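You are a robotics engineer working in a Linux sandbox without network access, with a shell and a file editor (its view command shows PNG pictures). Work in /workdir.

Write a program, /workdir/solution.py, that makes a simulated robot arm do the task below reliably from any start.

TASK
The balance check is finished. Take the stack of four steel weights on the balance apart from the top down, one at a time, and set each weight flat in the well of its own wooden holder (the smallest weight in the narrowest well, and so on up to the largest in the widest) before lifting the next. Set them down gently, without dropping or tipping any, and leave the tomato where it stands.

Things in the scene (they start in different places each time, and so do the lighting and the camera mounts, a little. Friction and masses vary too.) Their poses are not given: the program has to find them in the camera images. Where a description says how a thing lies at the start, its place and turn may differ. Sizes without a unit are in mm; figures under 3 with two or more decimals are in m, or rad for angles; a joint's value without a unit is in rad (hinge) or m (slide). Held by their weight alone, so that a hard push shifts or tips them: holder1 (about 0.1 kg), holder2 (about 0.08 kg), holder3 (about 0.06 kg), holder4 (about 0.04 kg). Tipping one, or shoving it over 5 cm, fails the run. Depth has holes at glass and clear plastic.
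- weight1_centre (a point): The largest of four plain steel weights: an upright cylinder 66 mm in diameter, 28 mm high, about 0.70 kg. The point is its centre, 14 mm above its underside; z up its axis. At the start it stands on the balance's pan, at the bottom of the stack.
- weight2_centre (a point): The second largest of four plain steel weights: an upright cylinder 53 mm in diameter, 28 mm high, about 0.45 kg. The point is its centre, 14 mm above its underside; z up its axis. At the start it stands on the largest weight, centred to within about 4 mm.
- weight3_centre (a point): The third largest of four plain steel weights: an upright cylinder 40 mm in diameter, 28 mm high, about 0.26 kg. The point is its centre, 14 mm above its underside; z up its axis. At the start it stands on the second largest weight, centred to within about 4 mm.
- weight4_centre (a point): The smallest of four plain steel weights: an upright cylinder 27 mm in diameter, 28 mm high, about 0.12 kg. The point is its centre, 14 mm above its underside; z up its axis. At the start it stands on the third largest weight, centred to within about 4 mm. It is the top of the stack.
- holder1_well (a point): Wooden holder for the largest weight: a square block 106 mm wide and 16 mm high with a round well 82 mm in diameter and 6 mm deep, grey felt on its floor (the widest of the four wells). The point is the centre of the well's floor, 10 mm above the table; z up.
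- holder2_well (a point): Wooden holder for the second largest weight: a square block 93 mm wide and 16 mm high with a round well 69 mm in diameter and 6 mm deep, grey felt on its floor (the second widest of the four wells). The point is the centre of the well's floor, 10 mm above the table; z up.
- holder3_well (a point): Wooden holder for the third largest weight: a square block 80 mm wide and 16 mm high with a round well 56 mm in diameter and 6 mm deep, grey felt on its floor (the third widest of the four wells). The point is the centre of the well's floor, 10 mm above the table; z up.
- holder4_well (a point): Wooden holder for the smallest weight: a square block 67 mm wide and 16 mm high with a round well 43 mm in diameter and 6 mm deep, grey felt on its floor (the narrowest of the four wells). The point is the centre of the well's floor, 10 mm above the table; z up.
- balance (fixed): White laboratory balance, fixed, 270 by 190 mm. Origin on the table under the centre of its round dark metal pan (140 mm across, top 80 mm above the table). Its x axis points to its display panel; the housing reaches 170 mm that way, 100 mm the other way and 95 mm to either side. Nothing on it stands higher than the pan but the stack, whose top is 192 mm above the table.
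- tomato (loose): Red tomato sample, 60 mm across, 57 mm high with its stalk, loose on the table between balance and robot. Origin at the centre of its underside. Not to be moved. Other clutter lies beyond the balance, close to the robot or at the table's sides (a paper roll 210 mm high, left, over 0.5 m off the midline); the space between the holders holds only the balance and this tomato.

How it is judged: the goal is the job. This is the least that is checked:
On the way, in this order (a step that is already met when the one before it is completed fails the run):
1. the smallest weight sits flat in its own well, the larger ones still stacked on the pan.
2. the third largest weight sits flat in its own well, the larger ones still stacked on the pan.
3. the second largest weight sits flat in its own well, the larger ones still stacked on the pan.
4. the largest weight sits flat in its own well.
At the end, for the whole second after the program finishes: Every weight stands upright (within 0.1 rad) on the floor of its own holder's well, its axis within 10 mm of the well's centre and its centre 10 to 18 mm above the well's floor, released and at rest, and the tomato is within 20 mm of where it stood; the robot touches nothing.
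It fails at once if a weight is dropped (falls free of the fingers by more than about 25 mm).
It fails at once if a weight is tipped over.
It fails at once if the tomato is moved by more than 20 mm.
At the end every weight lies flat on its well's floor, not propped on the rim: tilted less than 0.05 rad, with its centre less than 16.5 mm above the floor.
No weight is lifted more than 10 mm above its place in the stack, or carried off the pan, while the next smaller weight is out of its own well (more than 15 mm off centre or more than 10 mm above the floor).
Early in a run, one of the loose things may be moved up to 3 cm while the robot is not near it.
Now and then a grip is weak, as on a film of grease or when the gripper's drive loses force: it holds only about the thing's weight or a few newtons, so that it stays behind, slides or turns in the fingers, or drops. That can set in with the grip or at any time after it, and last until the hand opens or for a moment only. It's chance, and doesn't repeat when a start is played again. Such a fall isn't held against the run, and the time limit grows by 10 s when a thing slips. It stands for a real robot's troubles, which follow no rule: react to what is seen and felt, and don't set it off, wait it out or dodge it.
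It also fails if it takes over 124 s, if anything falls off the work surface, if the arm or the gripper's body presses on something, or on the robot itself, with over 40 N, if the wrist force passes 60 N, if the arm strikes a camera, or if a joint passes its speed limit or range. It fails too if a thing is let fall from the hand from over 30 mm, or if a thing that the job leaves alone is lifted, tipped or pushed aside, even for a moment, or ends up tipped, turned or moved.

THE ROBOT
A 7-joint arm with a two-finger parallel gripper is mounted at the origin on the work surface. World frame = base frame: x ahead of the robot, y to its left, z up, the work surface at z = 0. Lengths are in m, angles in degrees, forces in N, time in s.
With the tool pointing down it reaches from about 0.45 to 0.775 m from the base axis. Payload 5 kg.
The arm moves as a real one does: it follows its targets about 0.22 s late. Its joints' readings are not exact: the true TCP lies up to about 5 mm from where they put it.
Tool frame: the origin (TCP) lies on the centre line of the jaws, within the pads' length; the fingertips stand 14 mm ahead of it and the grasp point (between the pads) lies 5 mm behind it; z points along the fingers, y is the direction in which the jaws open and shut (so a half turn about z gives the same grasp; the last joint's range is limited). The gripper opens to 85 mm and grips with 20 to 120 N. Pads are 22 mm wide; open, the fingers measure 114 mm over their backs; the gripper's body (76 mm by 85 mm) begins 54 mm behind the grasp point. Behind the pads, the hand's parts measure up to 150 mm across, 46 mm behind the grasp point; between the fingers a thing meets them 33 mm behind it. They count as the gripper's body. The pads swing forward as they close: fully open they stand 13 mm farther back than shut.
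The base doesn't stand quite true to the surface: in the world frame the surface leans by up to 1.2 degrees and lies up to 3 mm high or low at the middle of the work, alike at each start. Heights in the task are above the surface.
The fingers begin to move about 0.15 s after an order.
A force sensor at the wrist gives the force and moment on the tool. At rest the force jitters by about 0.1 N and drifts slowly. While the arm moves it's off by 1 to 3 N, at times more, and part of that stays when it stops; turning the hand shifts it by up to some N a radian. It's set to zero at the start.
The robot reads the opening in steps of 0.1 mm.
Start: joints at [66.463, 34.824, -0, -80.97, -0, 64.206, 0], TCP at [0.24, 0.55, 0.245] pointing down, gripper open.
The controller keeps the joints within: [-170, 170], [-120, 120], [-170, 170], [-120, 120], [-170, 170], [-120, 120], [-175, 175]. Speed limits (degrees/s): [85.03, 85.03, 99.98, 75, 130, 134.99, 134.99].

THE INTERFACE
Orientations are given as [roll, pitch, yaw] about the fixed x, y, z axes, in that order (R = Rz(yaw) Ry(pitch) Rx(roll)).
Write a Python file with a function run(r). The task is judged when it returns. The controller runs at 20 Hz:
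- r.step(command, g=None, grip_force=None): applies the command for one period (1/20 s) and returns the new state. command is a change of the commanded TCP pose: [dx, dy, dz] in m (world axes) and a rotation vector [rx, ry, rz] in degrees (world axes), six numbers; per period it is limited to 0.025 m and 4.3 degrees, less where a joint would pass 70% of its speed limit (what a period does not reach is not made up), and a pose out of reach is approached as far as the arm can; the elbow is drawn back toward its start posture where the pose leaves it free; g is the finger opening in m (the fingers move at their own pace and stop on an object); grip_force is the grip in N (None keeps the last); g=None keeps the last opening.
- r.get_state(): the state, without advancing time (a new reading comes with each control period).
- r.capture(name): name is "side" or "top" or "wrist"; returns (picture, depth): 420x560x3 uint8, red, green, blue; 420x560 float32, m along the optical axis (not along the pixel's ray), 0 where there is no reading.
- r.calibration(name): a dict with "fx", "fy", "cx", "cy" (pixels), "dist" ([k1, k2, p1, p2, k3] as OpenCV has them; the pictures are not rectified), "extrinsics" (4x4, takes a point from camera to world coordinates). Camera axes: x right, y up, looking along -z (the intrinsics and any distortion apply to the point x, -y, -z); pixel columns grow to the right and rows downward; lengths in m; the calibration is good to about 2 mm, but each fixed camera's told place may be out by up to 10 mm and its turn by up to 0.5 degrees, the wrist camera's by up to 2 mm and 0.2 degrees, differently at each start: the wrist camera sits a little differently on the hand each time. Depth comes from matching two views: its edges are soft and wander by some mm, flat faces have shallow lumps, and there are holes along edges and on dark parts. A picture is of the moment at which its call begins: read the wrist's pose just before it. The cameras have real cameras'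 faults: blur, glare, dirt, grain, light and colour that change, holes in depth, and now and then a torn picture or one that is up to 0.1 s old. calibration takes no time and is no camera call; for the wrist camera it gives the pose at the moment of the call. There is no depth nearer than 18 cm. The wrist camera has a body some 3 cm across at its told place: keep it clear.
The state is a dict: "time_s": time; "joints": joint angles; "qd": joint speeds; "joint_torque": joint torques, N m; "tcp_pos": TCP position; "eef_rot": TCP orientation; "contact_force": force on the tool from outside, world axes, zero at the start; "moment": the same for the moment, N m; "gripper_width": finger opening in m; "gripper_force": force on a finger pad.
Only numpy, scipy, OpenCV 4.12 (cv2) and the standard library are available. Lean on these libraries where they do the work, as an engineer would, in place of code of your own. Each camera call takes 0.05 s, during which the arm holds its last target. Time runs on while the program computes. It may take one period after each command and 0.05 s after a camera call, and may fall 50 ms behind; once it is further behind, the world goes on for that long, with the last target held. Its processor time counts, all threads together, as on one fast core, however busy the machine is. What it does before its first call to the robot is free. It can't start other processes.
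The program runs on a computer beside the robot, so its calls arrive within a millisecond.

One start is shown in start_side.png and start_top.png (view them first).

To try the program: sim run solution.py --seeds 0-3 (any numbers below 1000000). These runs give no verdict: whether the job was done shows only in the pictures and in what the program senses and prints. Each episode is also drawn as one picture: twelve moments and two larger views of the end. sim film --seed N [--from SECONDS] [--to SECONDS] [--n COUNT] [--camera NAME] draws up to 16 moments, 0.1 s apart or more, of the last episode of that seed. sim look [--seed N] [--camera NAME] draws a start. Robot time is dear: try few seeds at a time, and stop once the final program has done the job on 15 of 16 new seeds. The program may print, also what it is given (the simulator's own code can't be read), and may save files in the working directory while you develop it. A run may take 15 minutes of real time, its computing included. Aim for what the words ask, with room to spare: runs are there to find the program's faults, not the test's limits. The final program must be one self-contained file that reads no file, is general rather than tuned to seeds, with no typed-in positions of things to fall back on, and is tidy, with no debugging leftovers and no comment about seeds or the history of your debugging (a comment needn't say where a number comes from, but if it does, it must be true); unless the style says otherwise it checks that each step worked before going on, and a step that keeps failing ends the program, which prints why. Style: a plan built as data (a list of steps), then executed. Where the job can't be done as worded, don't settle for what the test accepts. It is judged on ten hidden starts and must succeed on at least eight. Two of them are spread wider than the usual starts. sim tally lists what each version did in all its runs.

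View /workdir/start_side.png

View /workdir/start_top.png

```bash
cd /workdir; ls -la; sim --help; sim run --help; sim look --help; sim film --help; nproc; python3 -c "import cv2,scipy,matplotlib;print(1)"
```

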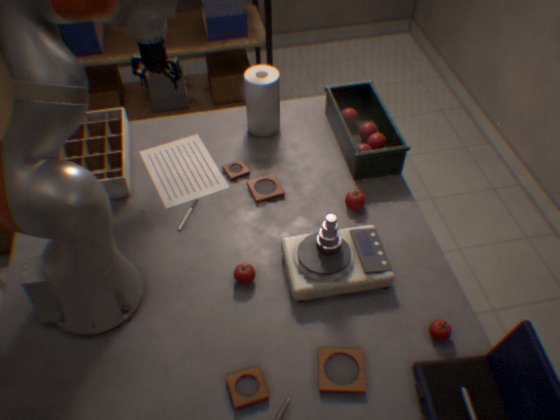

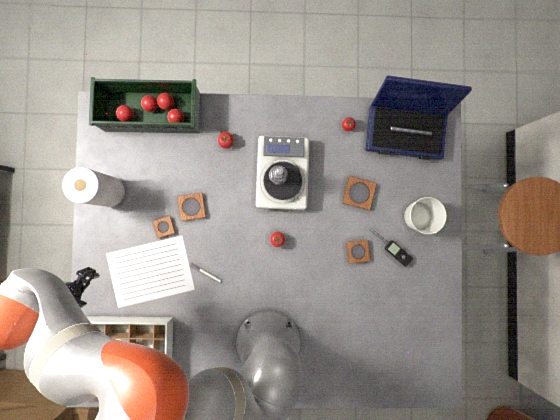

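```text
total 700
drwxr-xr-x  3 agent agent   4096 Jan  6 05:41 .
drwxr-xr-x 23 root  root    4096 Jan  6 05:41 ..
drwxr-xr-x  2 agent agent   4096 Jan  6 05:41 pics
-rw-r--r--  1 agent agent 304348 Jan  1  1970 start_side.png
-rw-r--r--  1 agent agent 394903 Jan  1  1970 start_top.png
usage: sim [-h] {run,look,film,tally} ...

positional arguments:
  {run,look,film,tally}

options:
  -h, --help            show this help message and exit
usage: sim run [-h] [--seeds SEEDS] [--film] program

positional arguments:
  program

options:
  -h, --help     show this help message and exit
  --seeds SEEDS
  --film
usage: sim look [-h] [--seed SEED] [--camera CAMERA]

options:
  -h, --help       show this help message and exit
  --seed SEED
  --camera CAMERA
usage: sim film [-h] [--seed SEED] [--from START] [--to STOP] [--n N]
                [--camera CAMERA]

options:
  -h, --help       show this help message and exit
  --seed SEED
  --from START
  --to STOP
  --n N
  --camera CAMERA
4
Traceback (most recent call last):
  File "<string>", line 1, in <module>
    import cv2,scipy,matplotlib;print(1)
    ^^^^^^^^^^^^^^^^^^^^^^^^^^^
ModuleNotFoundError: No module named 'matplotlib'
```

```bash
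cd /workdir; for s in 1 2 3 4 5 6; do sim look --seed $s --camera top; done; sim look --seed 1 --camera wrist; ls pics; sim tally
```

```text
picture: /workdir/pics/look_1.png
picture: /workdir/pics/look_2.png
picture: /workdir/pics/look_3.png
picture: /workdir/pics/look_4.png
picture: /workdir/pics/look_5.png
picture: /workdir/pics/look_6.png
picture: /workdir/pics/look_7.png
look_1.png
look_2.png
look_3.png
look_4.png
look_5.png
look_6.png
look_7.png
no runs yet
```

```bash
cd /workdir; python3 -c "
import cv2,numpy as np
im=[cv2.imread(f'pics/look_{i}.png') for i in range(1,8)]
print([i.shape for i in im])
cv2.imwrite('m.png',np.vstack([np.hstack(im[:3]),np.hstack(im[3:6])]))"
```

View /workdir/m.png

View /workdir/pics/look_7.png

```text
[(420, 560, 3), (420, 560, 3), (420, 560, 3), (420, 560, 3), (420, 560, 3), (420, 560, 3), (420, 560, 3)]
```

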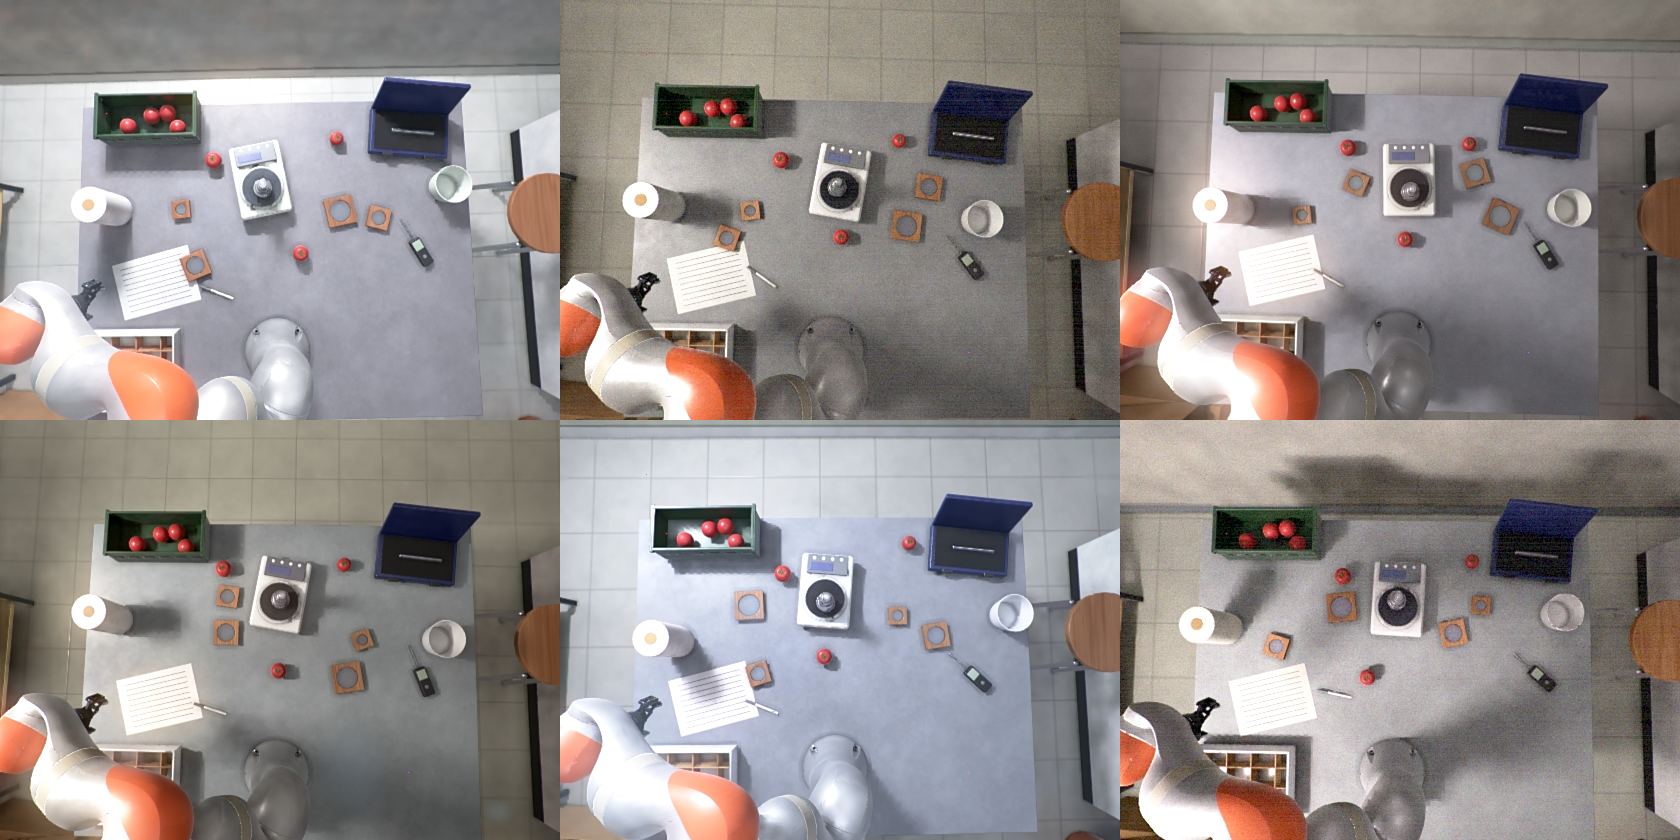

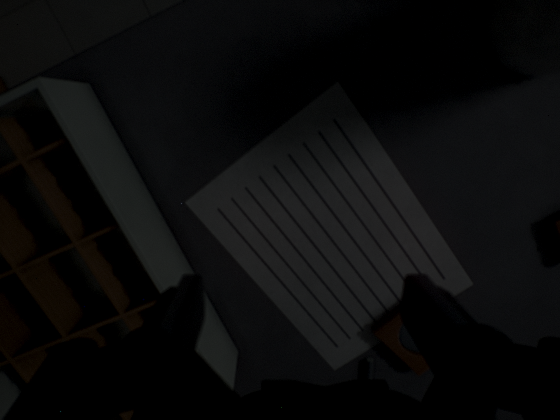

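```bash
cd /workdir; mkdir -p d; cat > probe.py <<'E'
import numpy as np, pickle, time
def run(r):
    np.set_printoptions(precision=4,suppress=True)
    print(r.get_state())
    out={}
    for n in ("top","side","wrist"):
        c=r.calibration(n); print(n,c)
        out[n]=(c,)+tuple(r.capture(n))
    pickle.dump(out,open(f'/workdir/d/p0_{int(time.time()*10)%100000}.pk','wb'))
E
sim run probe.py --seeds 1; ls d
```

```text
seed 1: ran (1.45 s)
  peaks (forces smoothed over 0.04 s; joint_speed as a share of its limit): {'wrist_N': 0.02, 'joint_speed': 0.0}
  printed:
    {'time_s': 0.0, 'joints': array([ 66.4631,  34.8244,   0.    , -80.9705,   0.    ,  64.2057,
            -0.    ]), 'qd': array([-0.071 , -0.0011,  0.1036,  0.0865,  0.0433,  0.1064,  0.0498]), 'joint_torque': array([ -0.6012, -57.8254,  -0.7958,  24.0019,  -0.6589,  -0.0052,
             0.0129]), 'tcp_pos': array([0.2396, 0.5501, 0.2453]), 'eef_rot': array([-180.    ,    0.0006,   66.4632]), 'contact_force': array([0., 0., 0.]), 'moment': array([ 0.0021, -0.0048,  0.0014]), 'gripper_force': 0.0, 'gripper_width': 0.085426}
    top {'fx': 339.99875, 'fy': 339.955, 'cx': 275.39625, 'cy': 213.56875, 'dist': array([-0.0498,  0.0519, -0.0003,  0.0008, -0.0152]), 'extrinsics': array([[-0.02  ,  0.9973, -0.0706,  0.4111],
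           [-0.9998, -0.02  ,  0.0014,  0.012 ],
           [-0.0001,  0.0706,  0.9975,  1.2804],
           [ 0.    ,  0.    ,  0.    ,  1.    ]])}
    side {'fx': 517.8833333333333, 'fy': 517.8833333333333, 'cx': 274.71666666666664, 'cy': 230.14999999999998, 'dist': array([0.0107, 0.    , 0.    , 0.    , 0.    ]), 'extrinsics': array([[ 0.9767,  0.182 , -0.1135,  0.3476],
           [-0.2121,  0.7413, -0.6367, -0.8484],
           [-0.0317,  0.646 ,  0.7627,  1.1363],
           [ 0.    ,  0.    ,  0.    ,  1.    ]])}
    wrist {'fx': 343.84, 'fy': 342.88625, 'cx': 272.96375, 'cy': 211.69625, 'dist': array([-0.0515,  0.0546, -0.0006,  0.0004, -0.0178]), 'extrinsics': array([[ 0.9169,  0.3811,  0.1187,  0.2569],
           [-0.3992,  0.875 ,  0.2738,  0.6251],
           [ 0.0005, -0.2984,  0.9544,  0.3728],
           [ 0.    ,  0.    ,  0.    ,  1.    ]])}
1 run
p0_56985.pk
```

```bash
cd /workdir; cat > v.py <<'E'
import numpy as np,cv2,pickle
def cloud(c,d):
    K=np.array([[c['fx'],0,c['cx']],[0,c['fy'],c['cy']],[0,0,1]])
    u,v=np.meshgrid(np.arange(560.),np.arange(420.))
    n=cv2.undistortPoints(np.stack([u,v],-1).reshape(-1,1,2),K,np.array(c['dist'])).reshape(420,560,2)
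    p=np.stack([n[...,0]*d,-n[...,1]*d,-d],-1)
    E=np.array(c['extrinsics'])
    return p@E[:3,:3].T+E[:3,3]
def col(z,lo,hi,d):
    im=cv2.applyColorMap(np.uint8(np.clip((z-lo)/(hi-lo),0,1)*255),cv2.COLORMAP_TURBO); im[d==0]=0; return im
E
python3 -c "
from v import *
import glob
o=pickle.load(open(glob.glob('d/p0*')[0],'rb'))
rows=[]
for n,(c,i,d) in o.items():
    P=cloud(c,d); rows.append(np.hstack([i[...,::-1],col(P[...,2],-.02,.04,d),col(P[...,2],0,.22,d)]))
cv2.imwrite('m.png',np.vstack(rows))"
```

View /workdir/m.png

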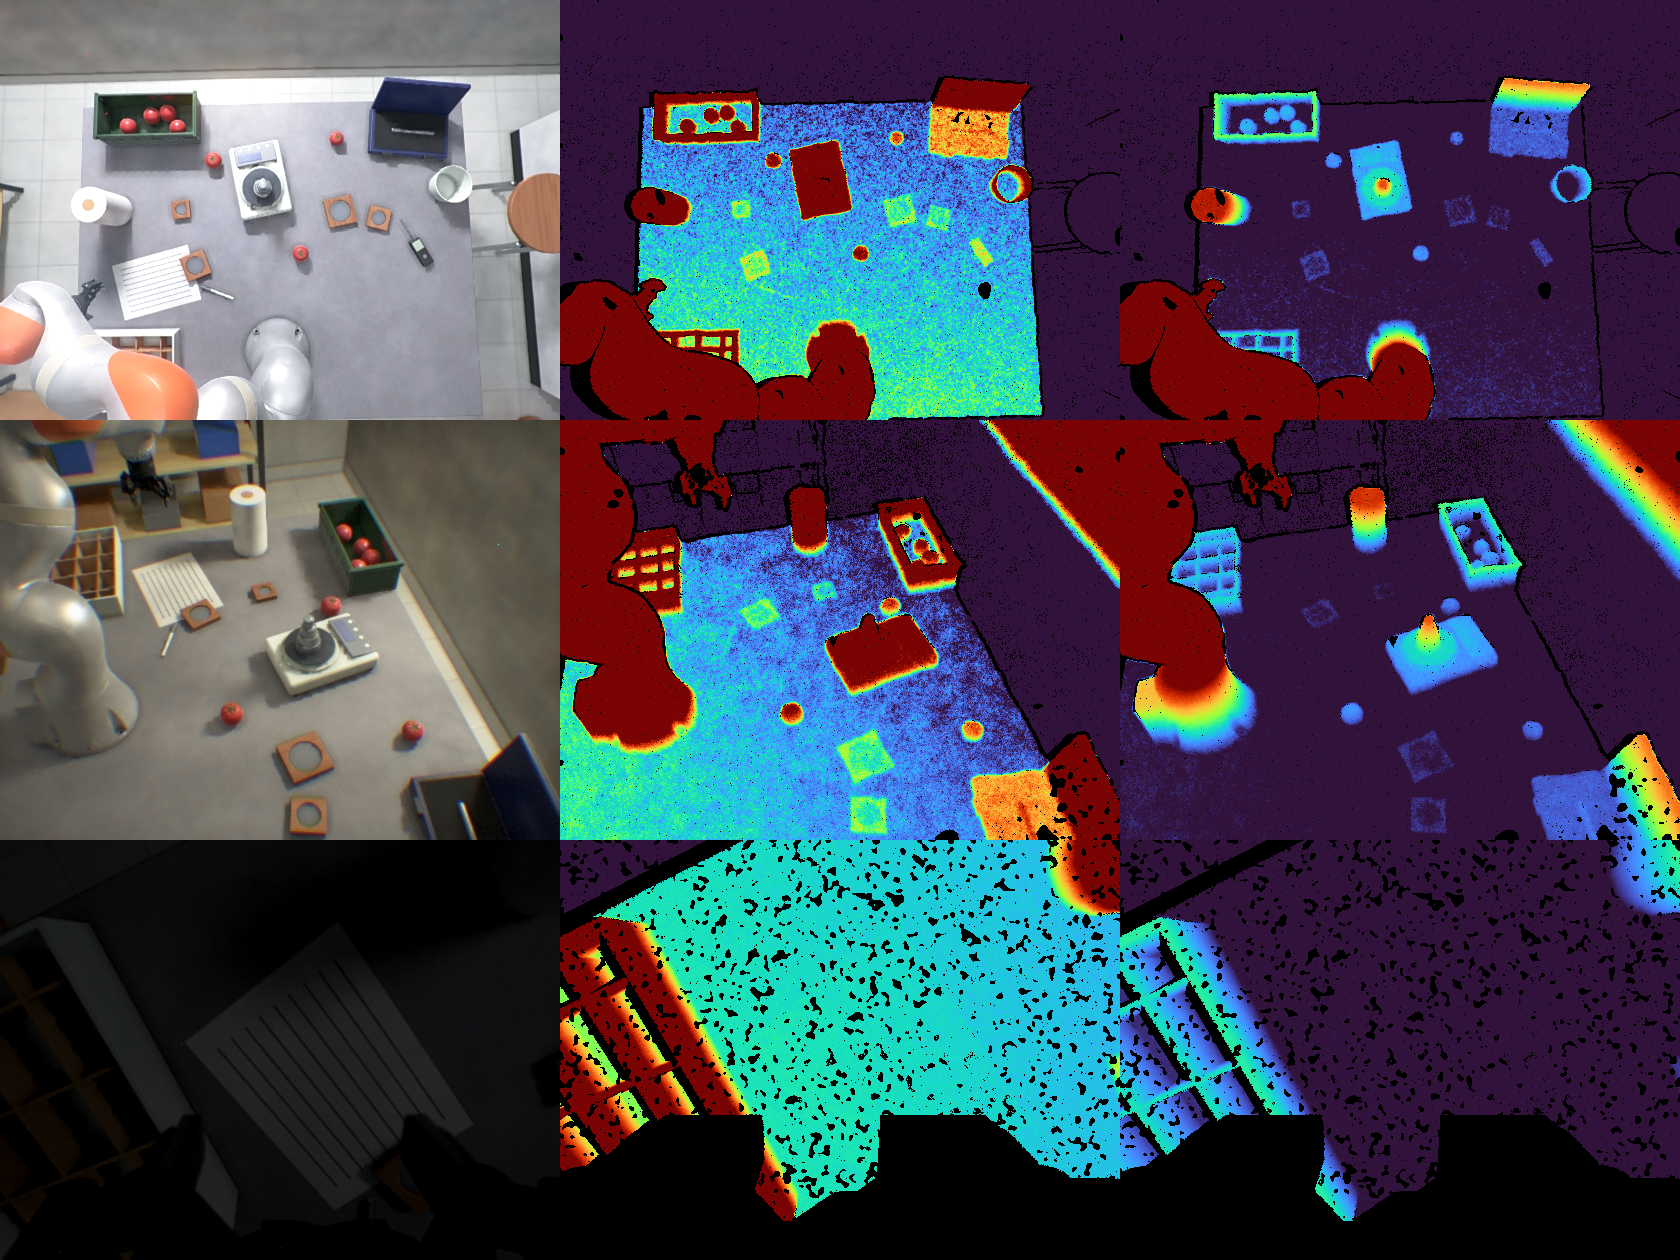

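```bash
cd /workdir; cat > base.py <<'E'
import cv2
import numpy as np
from scipy.optimize import linear_sum_assignment, least_squares
from scipy.spatial.transform import Rotation
cv2.setNumThreads(1)
BLOCK={1:.106,2:.093,3:.080,4:.067}; WELL={1:.082,2:.069,3:.056,4:.043}; DIA={1:.066,2:.053,3:.040,4:.027}
class View:
    rays={}
    def __init__(s,name,c,rgb,d):
        s.K=np.array([[c['fx'],0,c['cx']],[0,c['fy'],c['cy']],[0,0,1]]); s.dist=np.array(c['dist'],float)
        E=np.array(c['extrinsics']); s.R=E[:3,:3]*[1,-1,-1]; s.t=E[:3,3]; s.rgb=rgb.astype(np.float32)
        key=(name,c['fx'],c['cx'])
        if key not in s.rays:
            uv=np.stack(np.meshgrid(np.arange(560.),np.arange(420.)),-1)
            n=cv2.undistortPoints(uv.reshape(-1,1,2),s.K,s.dist).reshape(uv.shape)
            s.rays[key]=np.dstack([n,np.ones((420,560))])
        s.P=(s.rays[key]*np.where(d>0,d,np.nan)[...,None])@s.R.T+s.t
    def height(s,pl): return (s.P[...,2]-s.P[...,:2]@pl[:2]-pl[2]).astype(np.float32)
    def ortho(s,img,pl,h,o,res,size):
        H=s.R.T@np.column_stack([[res,0,res*pl[0]],[0,res,res*pl[1]],np.r_[o,pl[:2]@o+pl[2]+h]-s.t])
        m=cv2.initUndistortRectifyMap(s.K,s.dist,np.linalg.inv(H),np.eye(3),size,cv2.CV_32FC1)
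        return cv2.remap(img,*m,cv2.INTER_LINEAR,borderValue=(np.nan,)*3)
def plane(v):
    p=v.P[::3,::3].reshape(-1,3); p=p[(abs(p[:,2])<.04)&(p[:,0]>.2)&(p[:,0]<.8)&(abs(p[:,1])<.55)]
    A=np.c_[p[:,:2],np.ones(len(p))]; pl=np.array([0,0,np.median(p[:,2])])
    for t in (.02,.012,.008,.006):
        k=abs(A@pl-p[:,2])<t; pl=np.linalg.lstsq(A[k],p[k,2],rcond=None)[0]
    return pl
def shape(n,x,y,a,soft):
    u=x*np.cos(a)+y*np.sin(a); w=y*np.cos(a)-x*np.sin(a)
    d=np.minimum(BLOCK[n]/2-np.maximum(abs(u),abs(w)),np.hypot(x,y)-WELL[n]/2)
    return np.clip(.5+d/soft,0,1).astype(np.float32)
def survey(v):
    pl=plane(v); h=v.height(pl); o=np.array([.1,-.65]); res=.003; size=(260,434)
    wood=(v.rgb[...,0]-v.rgb[...,2])/(v.rgb.sum(2)+20)
    W=v.ortho(wood,pl,.016,o,res,size); Hh=v.ortho(h,pl,.016,o,res,size)
    W=np.nan_to_num(W-np.nanmedian(W)); W[Hh>.032]=0; W=np.clip(W,0,.2)+np.random.default_rng(0).normal(0,.01,W.shape).astype(np.float32)
    S=[]
    for n in (1,2,3,4):
        k=int(BLOCK[n]*.72/res); x,y=np.meshgrid(*[np.arange(-k,k+1)*res]*2)
        Wp=np.pad(W,k)
        S.append(np.max([cv2.matchTemplate(Wp,shape(n,x,y,a,.006),cv2.TM_CCOEFF_NORMED) for a in np.radians(np.arange(0,90,10))],0))
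    S=np.array(S); B=S.max(0); c=[];sc=[]
    for i in range(6):
        _,m,_,l=cv2.minMaxLoc(B); c.append(o+res*np.array(l)); sc.append(S[:,l[1],l[0]]); cv2.circle(B,l,22,0,-1)
    sc=np.array(sc); print(np.c_[c,sc].round(3))
    a,b=linear_sum_assignment(-sc.T)
    T=np.nan_to_num(v.ortho(h,pl,.14,o,res,size)); x,y=np.meshgrid(*[np.arange(-22,23)*res]*2); rr=np.hypot(x,y)
    t=np.float32(.06+.02*(rr<.07)+sum(.028*(rr<d/2) for d in DIA.values()))
    E=cv2.matchTemplate(T,t,cv2.TM_SQDIFF); m,_,l,_=cv2.minMaxLoc(E); st=o+res*(np.array(l)+22); print('stack',st,np.sqrt(m/t.size),pl)
    return pl,{n+1:c[j] for n,j in zip(a,b)},st
class Arm:
    def __init__(s,r):
        s.r=r; s.s=r.get_state(); s.sync()
    def sync(s): s.p=np.array(s.s['tcp_pos']); s.R=Rotation.from_euler('xyz',s.s['eef_rot'],degrees=True)
    def step(s,p=None,R=None,**k):
        p=s.p if p is None else p; R=s.R if R is None else R
        s.s=s.r.step(np.r_[p-s.p,(R*s.R.inv()).as_rotvec(degrees=True)],**k); s.p=p; s.R=R
    def wait(s,n,**k):
        for i in range(n): s.step(**k)
    def move(s,p,R=None,v=.25):
        p=np.array(p,float);R=s.R if R is None else R; p0,R0=s.p,s.R; w=(R*R0.inv()).as_rotvec(); d=np.linalg.norm(p-p0)
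        n=int(20*max(1.57*d/v,1.57*np.linalg.norm(w)/1.2,2.2*np.sqrt(d/1.)))+1
        for i in range(1,n+1):
            f=.5-.5*np.cos(np.pi*i/n); s.step(p0+f*(p-p0),Rotation.from_rotvec(f*w)*R0)
def down(xy): return Rotation.from_euler('xyz',[np.pi,0,np.arctan2(xy[1],xy[0])-np.pi/2])
E
python3 -c "
from base import *
import glob,pickle,time
o=pickle.load(open(glob.glob('d/p0*')[0],'rb'))
t=time.time();print(survey(View('top',*o['top'])),time.time()-t);print(survey(View('side',*o['side'])))"
cat base.py > probe.py; cat >> probe.py <<'E'
import pickle,time
def run(r):
    np.set_printoptions(precision=4,suppress=True)
    a=Arm(r); out=[]
    def cap(n,tag):
        c=r.calibration(n); i,d=r.capture(n); out.append((tag,n,c,i,d,a.s))
        if n=='wrist':
            R=Rotation.from_euler('xyz',a.s['eef_rot'],degrees=True)
            print(tag,a.s['time_s'],'handeye',R.inv().apply(c['extrinsics'][:3,3]-a.s['tcp_pos']),'err',a.s['tcp_pos']-a.p,(R*a.R.inv()).as_rotvec(degrees=True),a.s['contact_force'])
        return View(n,c,i,d)
    pl,H,st=survey(cap('top','top')); cap('side','side')
    def look(xy,z,off,tag):
        R=down(xy); a.move(np.r_[xy,z]-R.apply([off,-.014*off/.075,0]),R); a.wait(10); cap('wrist',(tag,xy)); cap('wrist',(tag,xy))
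    a.move(a.p+[0,0,.04])
    look(st,.28,.075,'stack'); look(st,.28,0,'stack')
    for n in sorted(H,key=lambda n:H[n][1]):
        if abs(H[n][1]-a.p[1])>.18:
            a.move(np.r_[a.p[:2],.26]); a.move(np.r_[H[n],.26],down(H[n]))
        look(H[n],.125,.05,n)
    pickle.dump((pl,H,st,out),open(f'/workdir/d/p1_{int(time.time()*10)%100000}.pk','wb'))
    # touch the table on the robot's side of the last holder
    xy=H[n]+down(H[n]).apply([-.11,0,0])[:2]
    v=View('wrist',*out[-1][2:5]); 
    a.move(np.r_[xy,.125]); a.wait(10); v=cap('wrist','t'); p=plane(v); zt=p@np.r_[xy,1]; h=v.height(p); near=np.linalg.norm(v.P[...,:2]-xy,axis=2)<.06
    print('table',p,zt,np.nanmax(h[near]))
    if np.nanmax(h[near])>.006: return
    for g in (0,.027,.053,.066,.085):
        a.move(np.r_[xy,zt+.025]); a.wait(16,g=g); f0=a.s['contact_force'][2]
        while a.s['contact_force'][2]-f0<4 and a.p[2]>zt-.008: a.step(a.p-[0,0,.0004])
        print('touch',g,a.s['gripper_width'],a.s['tcp_pos'][2]-zt,a.p[2]-zt,a.s['contact_force'][2]-f0)
        a.step(a.p+[0,0,.003])
E
sim run probe.py --seeds 1-2
```

```text
[[ 0.508 -0.233  0.946  0.609 -0.11  -0.585]
 [ 0.313  0.313  0.646  0.944  0.596 -0.154]
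 [ 0.526  0.367 -0.174  0.108  0.614  0.931]
 [ 0.478 -0.374  0.207  0.677  0.916  0.482]
 [ 0.352 -0.08  -0.137 -0.105  0.296  0.564]
 [ 0.712  0.244 -0.132 -0.017  0.427  0.563]]
stack [0.583 0.055] 0.023374743173031638 [-0.01515979  0.00310236  0.0001345 ]
(array([-0.01515979,  0.00310236,  0.0001345 ]), {np.int64(1): array([ 0.508, -0.233]), np.int64(2): array([0.313, 0.313]), np.int64(3): array([ 0.478, -0.374]), np.int64(4): array([0.526, 0.367])}, array([0.583, 0.055])) 0.16729044914245605
[[ 0.514 -0.254  0.921  0.506 -0.152 -0.578]
 [ 0.484 -0.398  0.231  0.683  0.893  0.388]
 [ 0.325  0.289  0.718  0.852  0.49  -0.156]
 [ 0.535  0.343 -0.077  0.264  0.678  0.822]
 [ 0.721  0.238 -0.     0.307  0.676  0.454]
 [ 0.361 -0.089 -0.159 -0.043  0.398  0.635]]
stack [ 0.589 -0.044] 0.03715489461697288 [-0.01752187 -0.00559926 -0.00159288]
(array([-0.01752187, -0.00559926, -0.00159288]), {np.int64(1): array([ 0.514, -0.254]), np.int64(2): array([0.325, 0.289]), np.int64(3): array([ 0.484, -0.398]), np.int64(4): array([0.535, 0.343])}, array([ 0.589, -0.044]))
seed 1: ran (38.89 s, 0.09 s of it while the program computed)
  peaks (forces smoothed over 0.04 s; joint_speed as a share of its limit): {'wrist_N': 26.85, 'joint_speed': 0.52}
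  printed:
    [[ 0.508 -0.233  0.946  0.609 -0.11  -0.585]
     [ 0.313  0.313  0.646  0.944  0.596 -0.154]
     [ 0.526  0.367 -0.174  0.108  0.614  0.931]
     [ 0.478 -0.374  0.207  0.677  0.916  0.482]
     [ 0.352 -0.08  -0.137 -0.105  0.296  0.564]
     [ 0.712  0.244 -0.132 -0.017  0.427  0.563]]
    stack [0.583 0.055] 0.023374743173031638 [-0.0152  0.0031  0.0001]
    ('stack', array([0.583, 0.055])) 4.5917 handeye [ 0.0757 -0.0141 -0.1275] err [-0.0001  0.     -0.    ] [-0.0008  0.0038  0.0204] [-1.388   1.175  -0.3597]
    ('stack', array([0.583, 0.055])) 4.5917 handeye [ 0.0757 -0.0141 -0.1275] err [-0.0001  0.     -0.    ] [-0.0008  0.0038  0.0204] [-1.388   1.175  -0.3597]
    ('stack', array([0.583, 0.055])) 5.8417 handeye [ 0.0757 -0.0141 -0.1275] err [-0.0001  0.0002 -0.    ] [-0.0008  0.0019 -0.0023] [-1.0877  0.9487  0.1147]
    ('stack', array([0.583, 0.055])) 5.8417 handeye [ 0.0758 -0.0141 -0.1275] err [-0.0001  0.0002 -0.    ] [-0.0008  0.0019 -0.0023] [-1.0877  0.9487  0.1147]
    (np.int64(3), array([ 0.478, -0.374])) 10.5417 handeye [ 0.0757 -0.0141 -0.1275] err [-0.     -0.0001  0.0002] [0.0009 0.0029 0.0003] [-0.6316  1.5902  0.042 ]
    (np.int64(3), array([ 0.478, -0.374])) 10.5417 handeye [ 0.0756 -0.0141 -0.1274] err [-0.     -0.0001  0.0002] [0.0009 0.0029 0.0003] [-0.6316  1.5902  0.042 ]
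    (np.int64(1), array([ 0.508, -0.233])) 12.0917 handeye [ 0.0757 -0.0141 -0.1275] err [-0.     -0.0003  0.    ] [ 0.0004  0.0001 -0.0255] [-0.6339  1.1144  0.0711]
    (np.int64(1), array([ 0.508, -0.233])) 12.0917 handeye [ 0.0756 -0.0141 -0.1275] err [-0.     -0.0003  0.    ] [ 0.0004  0.0001 -0.0255] [-0.6339  1.1144  0.0711]
    (np.int64(2), array([0.313, 0.313])) 17.8917 handeye [ 0.0757 -0.0141 -0.1275] err [ 0.0001 -0.      0.0002] [-0.0014  0.0017  0.0012] [-1.1396  0.9135  0.2471]
    (np.int64(2), array([0.313, 0.313])) 17.8917 handeye [ 0.0756 -0.0141 -0.1274] err [ 0.0001 -0.      0.0002] [-0.0014  0.0017  0.0012] [-1.1396  0.9135  0.2471]
    (np.int64(4), array([0.526, 0.367])) 19.9417 handeye [ 0.0757 -0.0141 -0.1275] err [-0.0002 -0.     -0.    ] [-0.0002  0.0001  0.0066] [-1.3374  0.5395 -0.1954]
    (np.int64(4), array([0.526, 0.367])) 19.9417 handeye [ 0.0757 -0.0142 -0.1275] err [-0.0002 -0.     -0.    ] [-0.0002  0.0001  0.0066] [-1.3374  0.5395 -0.1954]
    t 21.0917 handeye [ 0.0757 -0.0141 -0.1275] err [ 0.0001 -0.0002 -0.    ] [0.0001 0.0005 0.0019] [-1.0758  0.5984 -0.0722]
    table [-0.012   0.0008  0.0017] -0.0035387513890294967 0.0030514032
    touch 0 0.0 0.014702841023684153 0.013000000000000005 11.817607496685564
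    touch 0.027 0.026983 0.014480349297931908 0.0126 16.93985612549511
    touch 0.053 0.052998 0.011226963634577885 0.0094 15.422237745229387
    touch 0.066 0.066066 0.008315501175367512 0.006599999999999999 11.838280590970454
    touch 0.085 0.085063 0.001941664339456737 0.00019999999999999836 12.311840422325078
seed 2: ran (21.73 s, 0.08 s of it while the program computed)
  peaks (forces smoothed over 0.04 s; joint_speed as a share of its limit): {'wrist_N': 1.41, 'joint_speed': 0.67}
  printed:
    [[ 0.472 -0.275  0.92   0.594 -0.127 -0.601]
     [ 0.415  0.391  0.184  0.664  0.916  0.48 ]
     [ 0.619 -0.362  0.683  0.911  0.57  -0.211]
     [ 0.517  0.31  -0.171  0.171  0.663  0.886]
     [ 0.802 -0.248 -0.152 -0.131  0.119  0.612]
     [ 0.427 -0.029 -0.126 -0.116  0.264  0.611]]
    stack [ 0.598 -0.008] 0.030772171532061417 [-0.0086 -0.0038  0.0085]
    ('stack', array([ 0.598, -0.008])) 4.8833 handeye [ 0.0757 -0.0141 -0.1275] err [-0.  0. -0.] [-0.0004  0.0043  0.0175] [-0.2622  0.0445  0.1163]
    ('stack', array([ 0.598, -0.008])) 4.8833 handeye [ 0.0757 -0.0141 -0.1275] err [-0.  0. -0.] [-0.0004  0.0043  0.0175] [-0.2622  0.0445  0.1163]
    ('stack', array([ 0.598, -0.008])) 6.1333 handeye [ 0.0757 -0.0141 -0.1275] err [-0.      0.0002 -0.    ] [-0.0006  0.002  -0.0025] [-0.545   0.241  -0.0236]
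    ('stack', array([ 0.598, -0.008])) 6.1333 handeye [ 0.0757 -0.0141 -0.1275] err [-0.      0.0002 -0.    ] [-0.0006  0.002  -0.0025] [-0.545   0.241  -0.0236]
    (np.int64(2), array([ 0.619, -0.362])) 10.2833 handeye [ 0.0757 -0.0141 -0.1275] err [-0.     -0.0001  0.0002] [0.001  0.0025 0.0002] [-0.3553  0.1627 -0.125 ]
    (np.int64(2), array([ 0.619, -0.362])) 10.2833 handeye [ 0.0756 -0.0141 -0.1274] err [-0.     -0.0001  0.0002] [0.001  0.0025 0.0002] [-0.3553  0.1627 -0.125 ]
    (np.int64(1), array([ 0.472, -0.275])) 11.9833 handeye [ 0.0757 -0.0141 -0.1275] err [ 0.0006 -0.0003  0.    ] [ 0.0002  0.0007 -0.0009] [-0.2628  0.1264  0.2738]
    (np.int64(1), array([ 0.472, -0.275])) 11.9833 handeye [ 0.0757 -0.014  -0.1275] err [ 0.0006 -0.0003  0.    ] [ 0.0002  0.0007 -0.0009] [-0.2628  0.1264  0.2738]
    (np.int64(4), array([0.517, 0.31 ])) 17.7833 handeye [ 0.0757 -0.0141 -0.1275] err [ 0.0004 -0.0003  0.0002] [-0.0012  0.0027  0.0003] [-0.5971 -0.1759 -0.0214]
    (np.int64(4), array([0.517, 0.31 ])) 17.7833 handeye [ 0.0756 -0.0141 -0.1274] err [ 0.0004 -0.0003  0.0002] [-0.0012  0.0027  0.0003] [-0.5971 -0.1759 -0.0214]
    (np.int64(3), array([0.415, 0.391])) 19.2333 handeye [ 0.0757 -0.0141 -0.1275] err [ 0.0006 -0.0004 -0.    ] [-0.0004  0.0007 -0.0235] [-0.4552 -0.141  -0.1255]
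    (np.int64(3), array([0.415, 0.391])) 19.2333 handeye [ 0.0756 -0.0141 -0.1275] err [ 0.0006 -0.0004 -0.    ] [-0.0004  0.0007 -0.0235] [-0.4552 -0.141  -0.1255]
    t 20.3833 handeye [ 0.0757 -0.0141 -0.1275] err [ 0.0005 -0.0004 -0.    ] [0.0004 0.0003 0.0016] [-0.7153 -0.2516 -0.2649]
    table [-0.0155 -0.0009  0.0042] -0.00144848084794075 0.017800586
seed 1 drawn, picture: /workdir/pics/film_3_1.png
seed 2 drawn, picture: /workdir/pics/film_3_2.png
2 run
```

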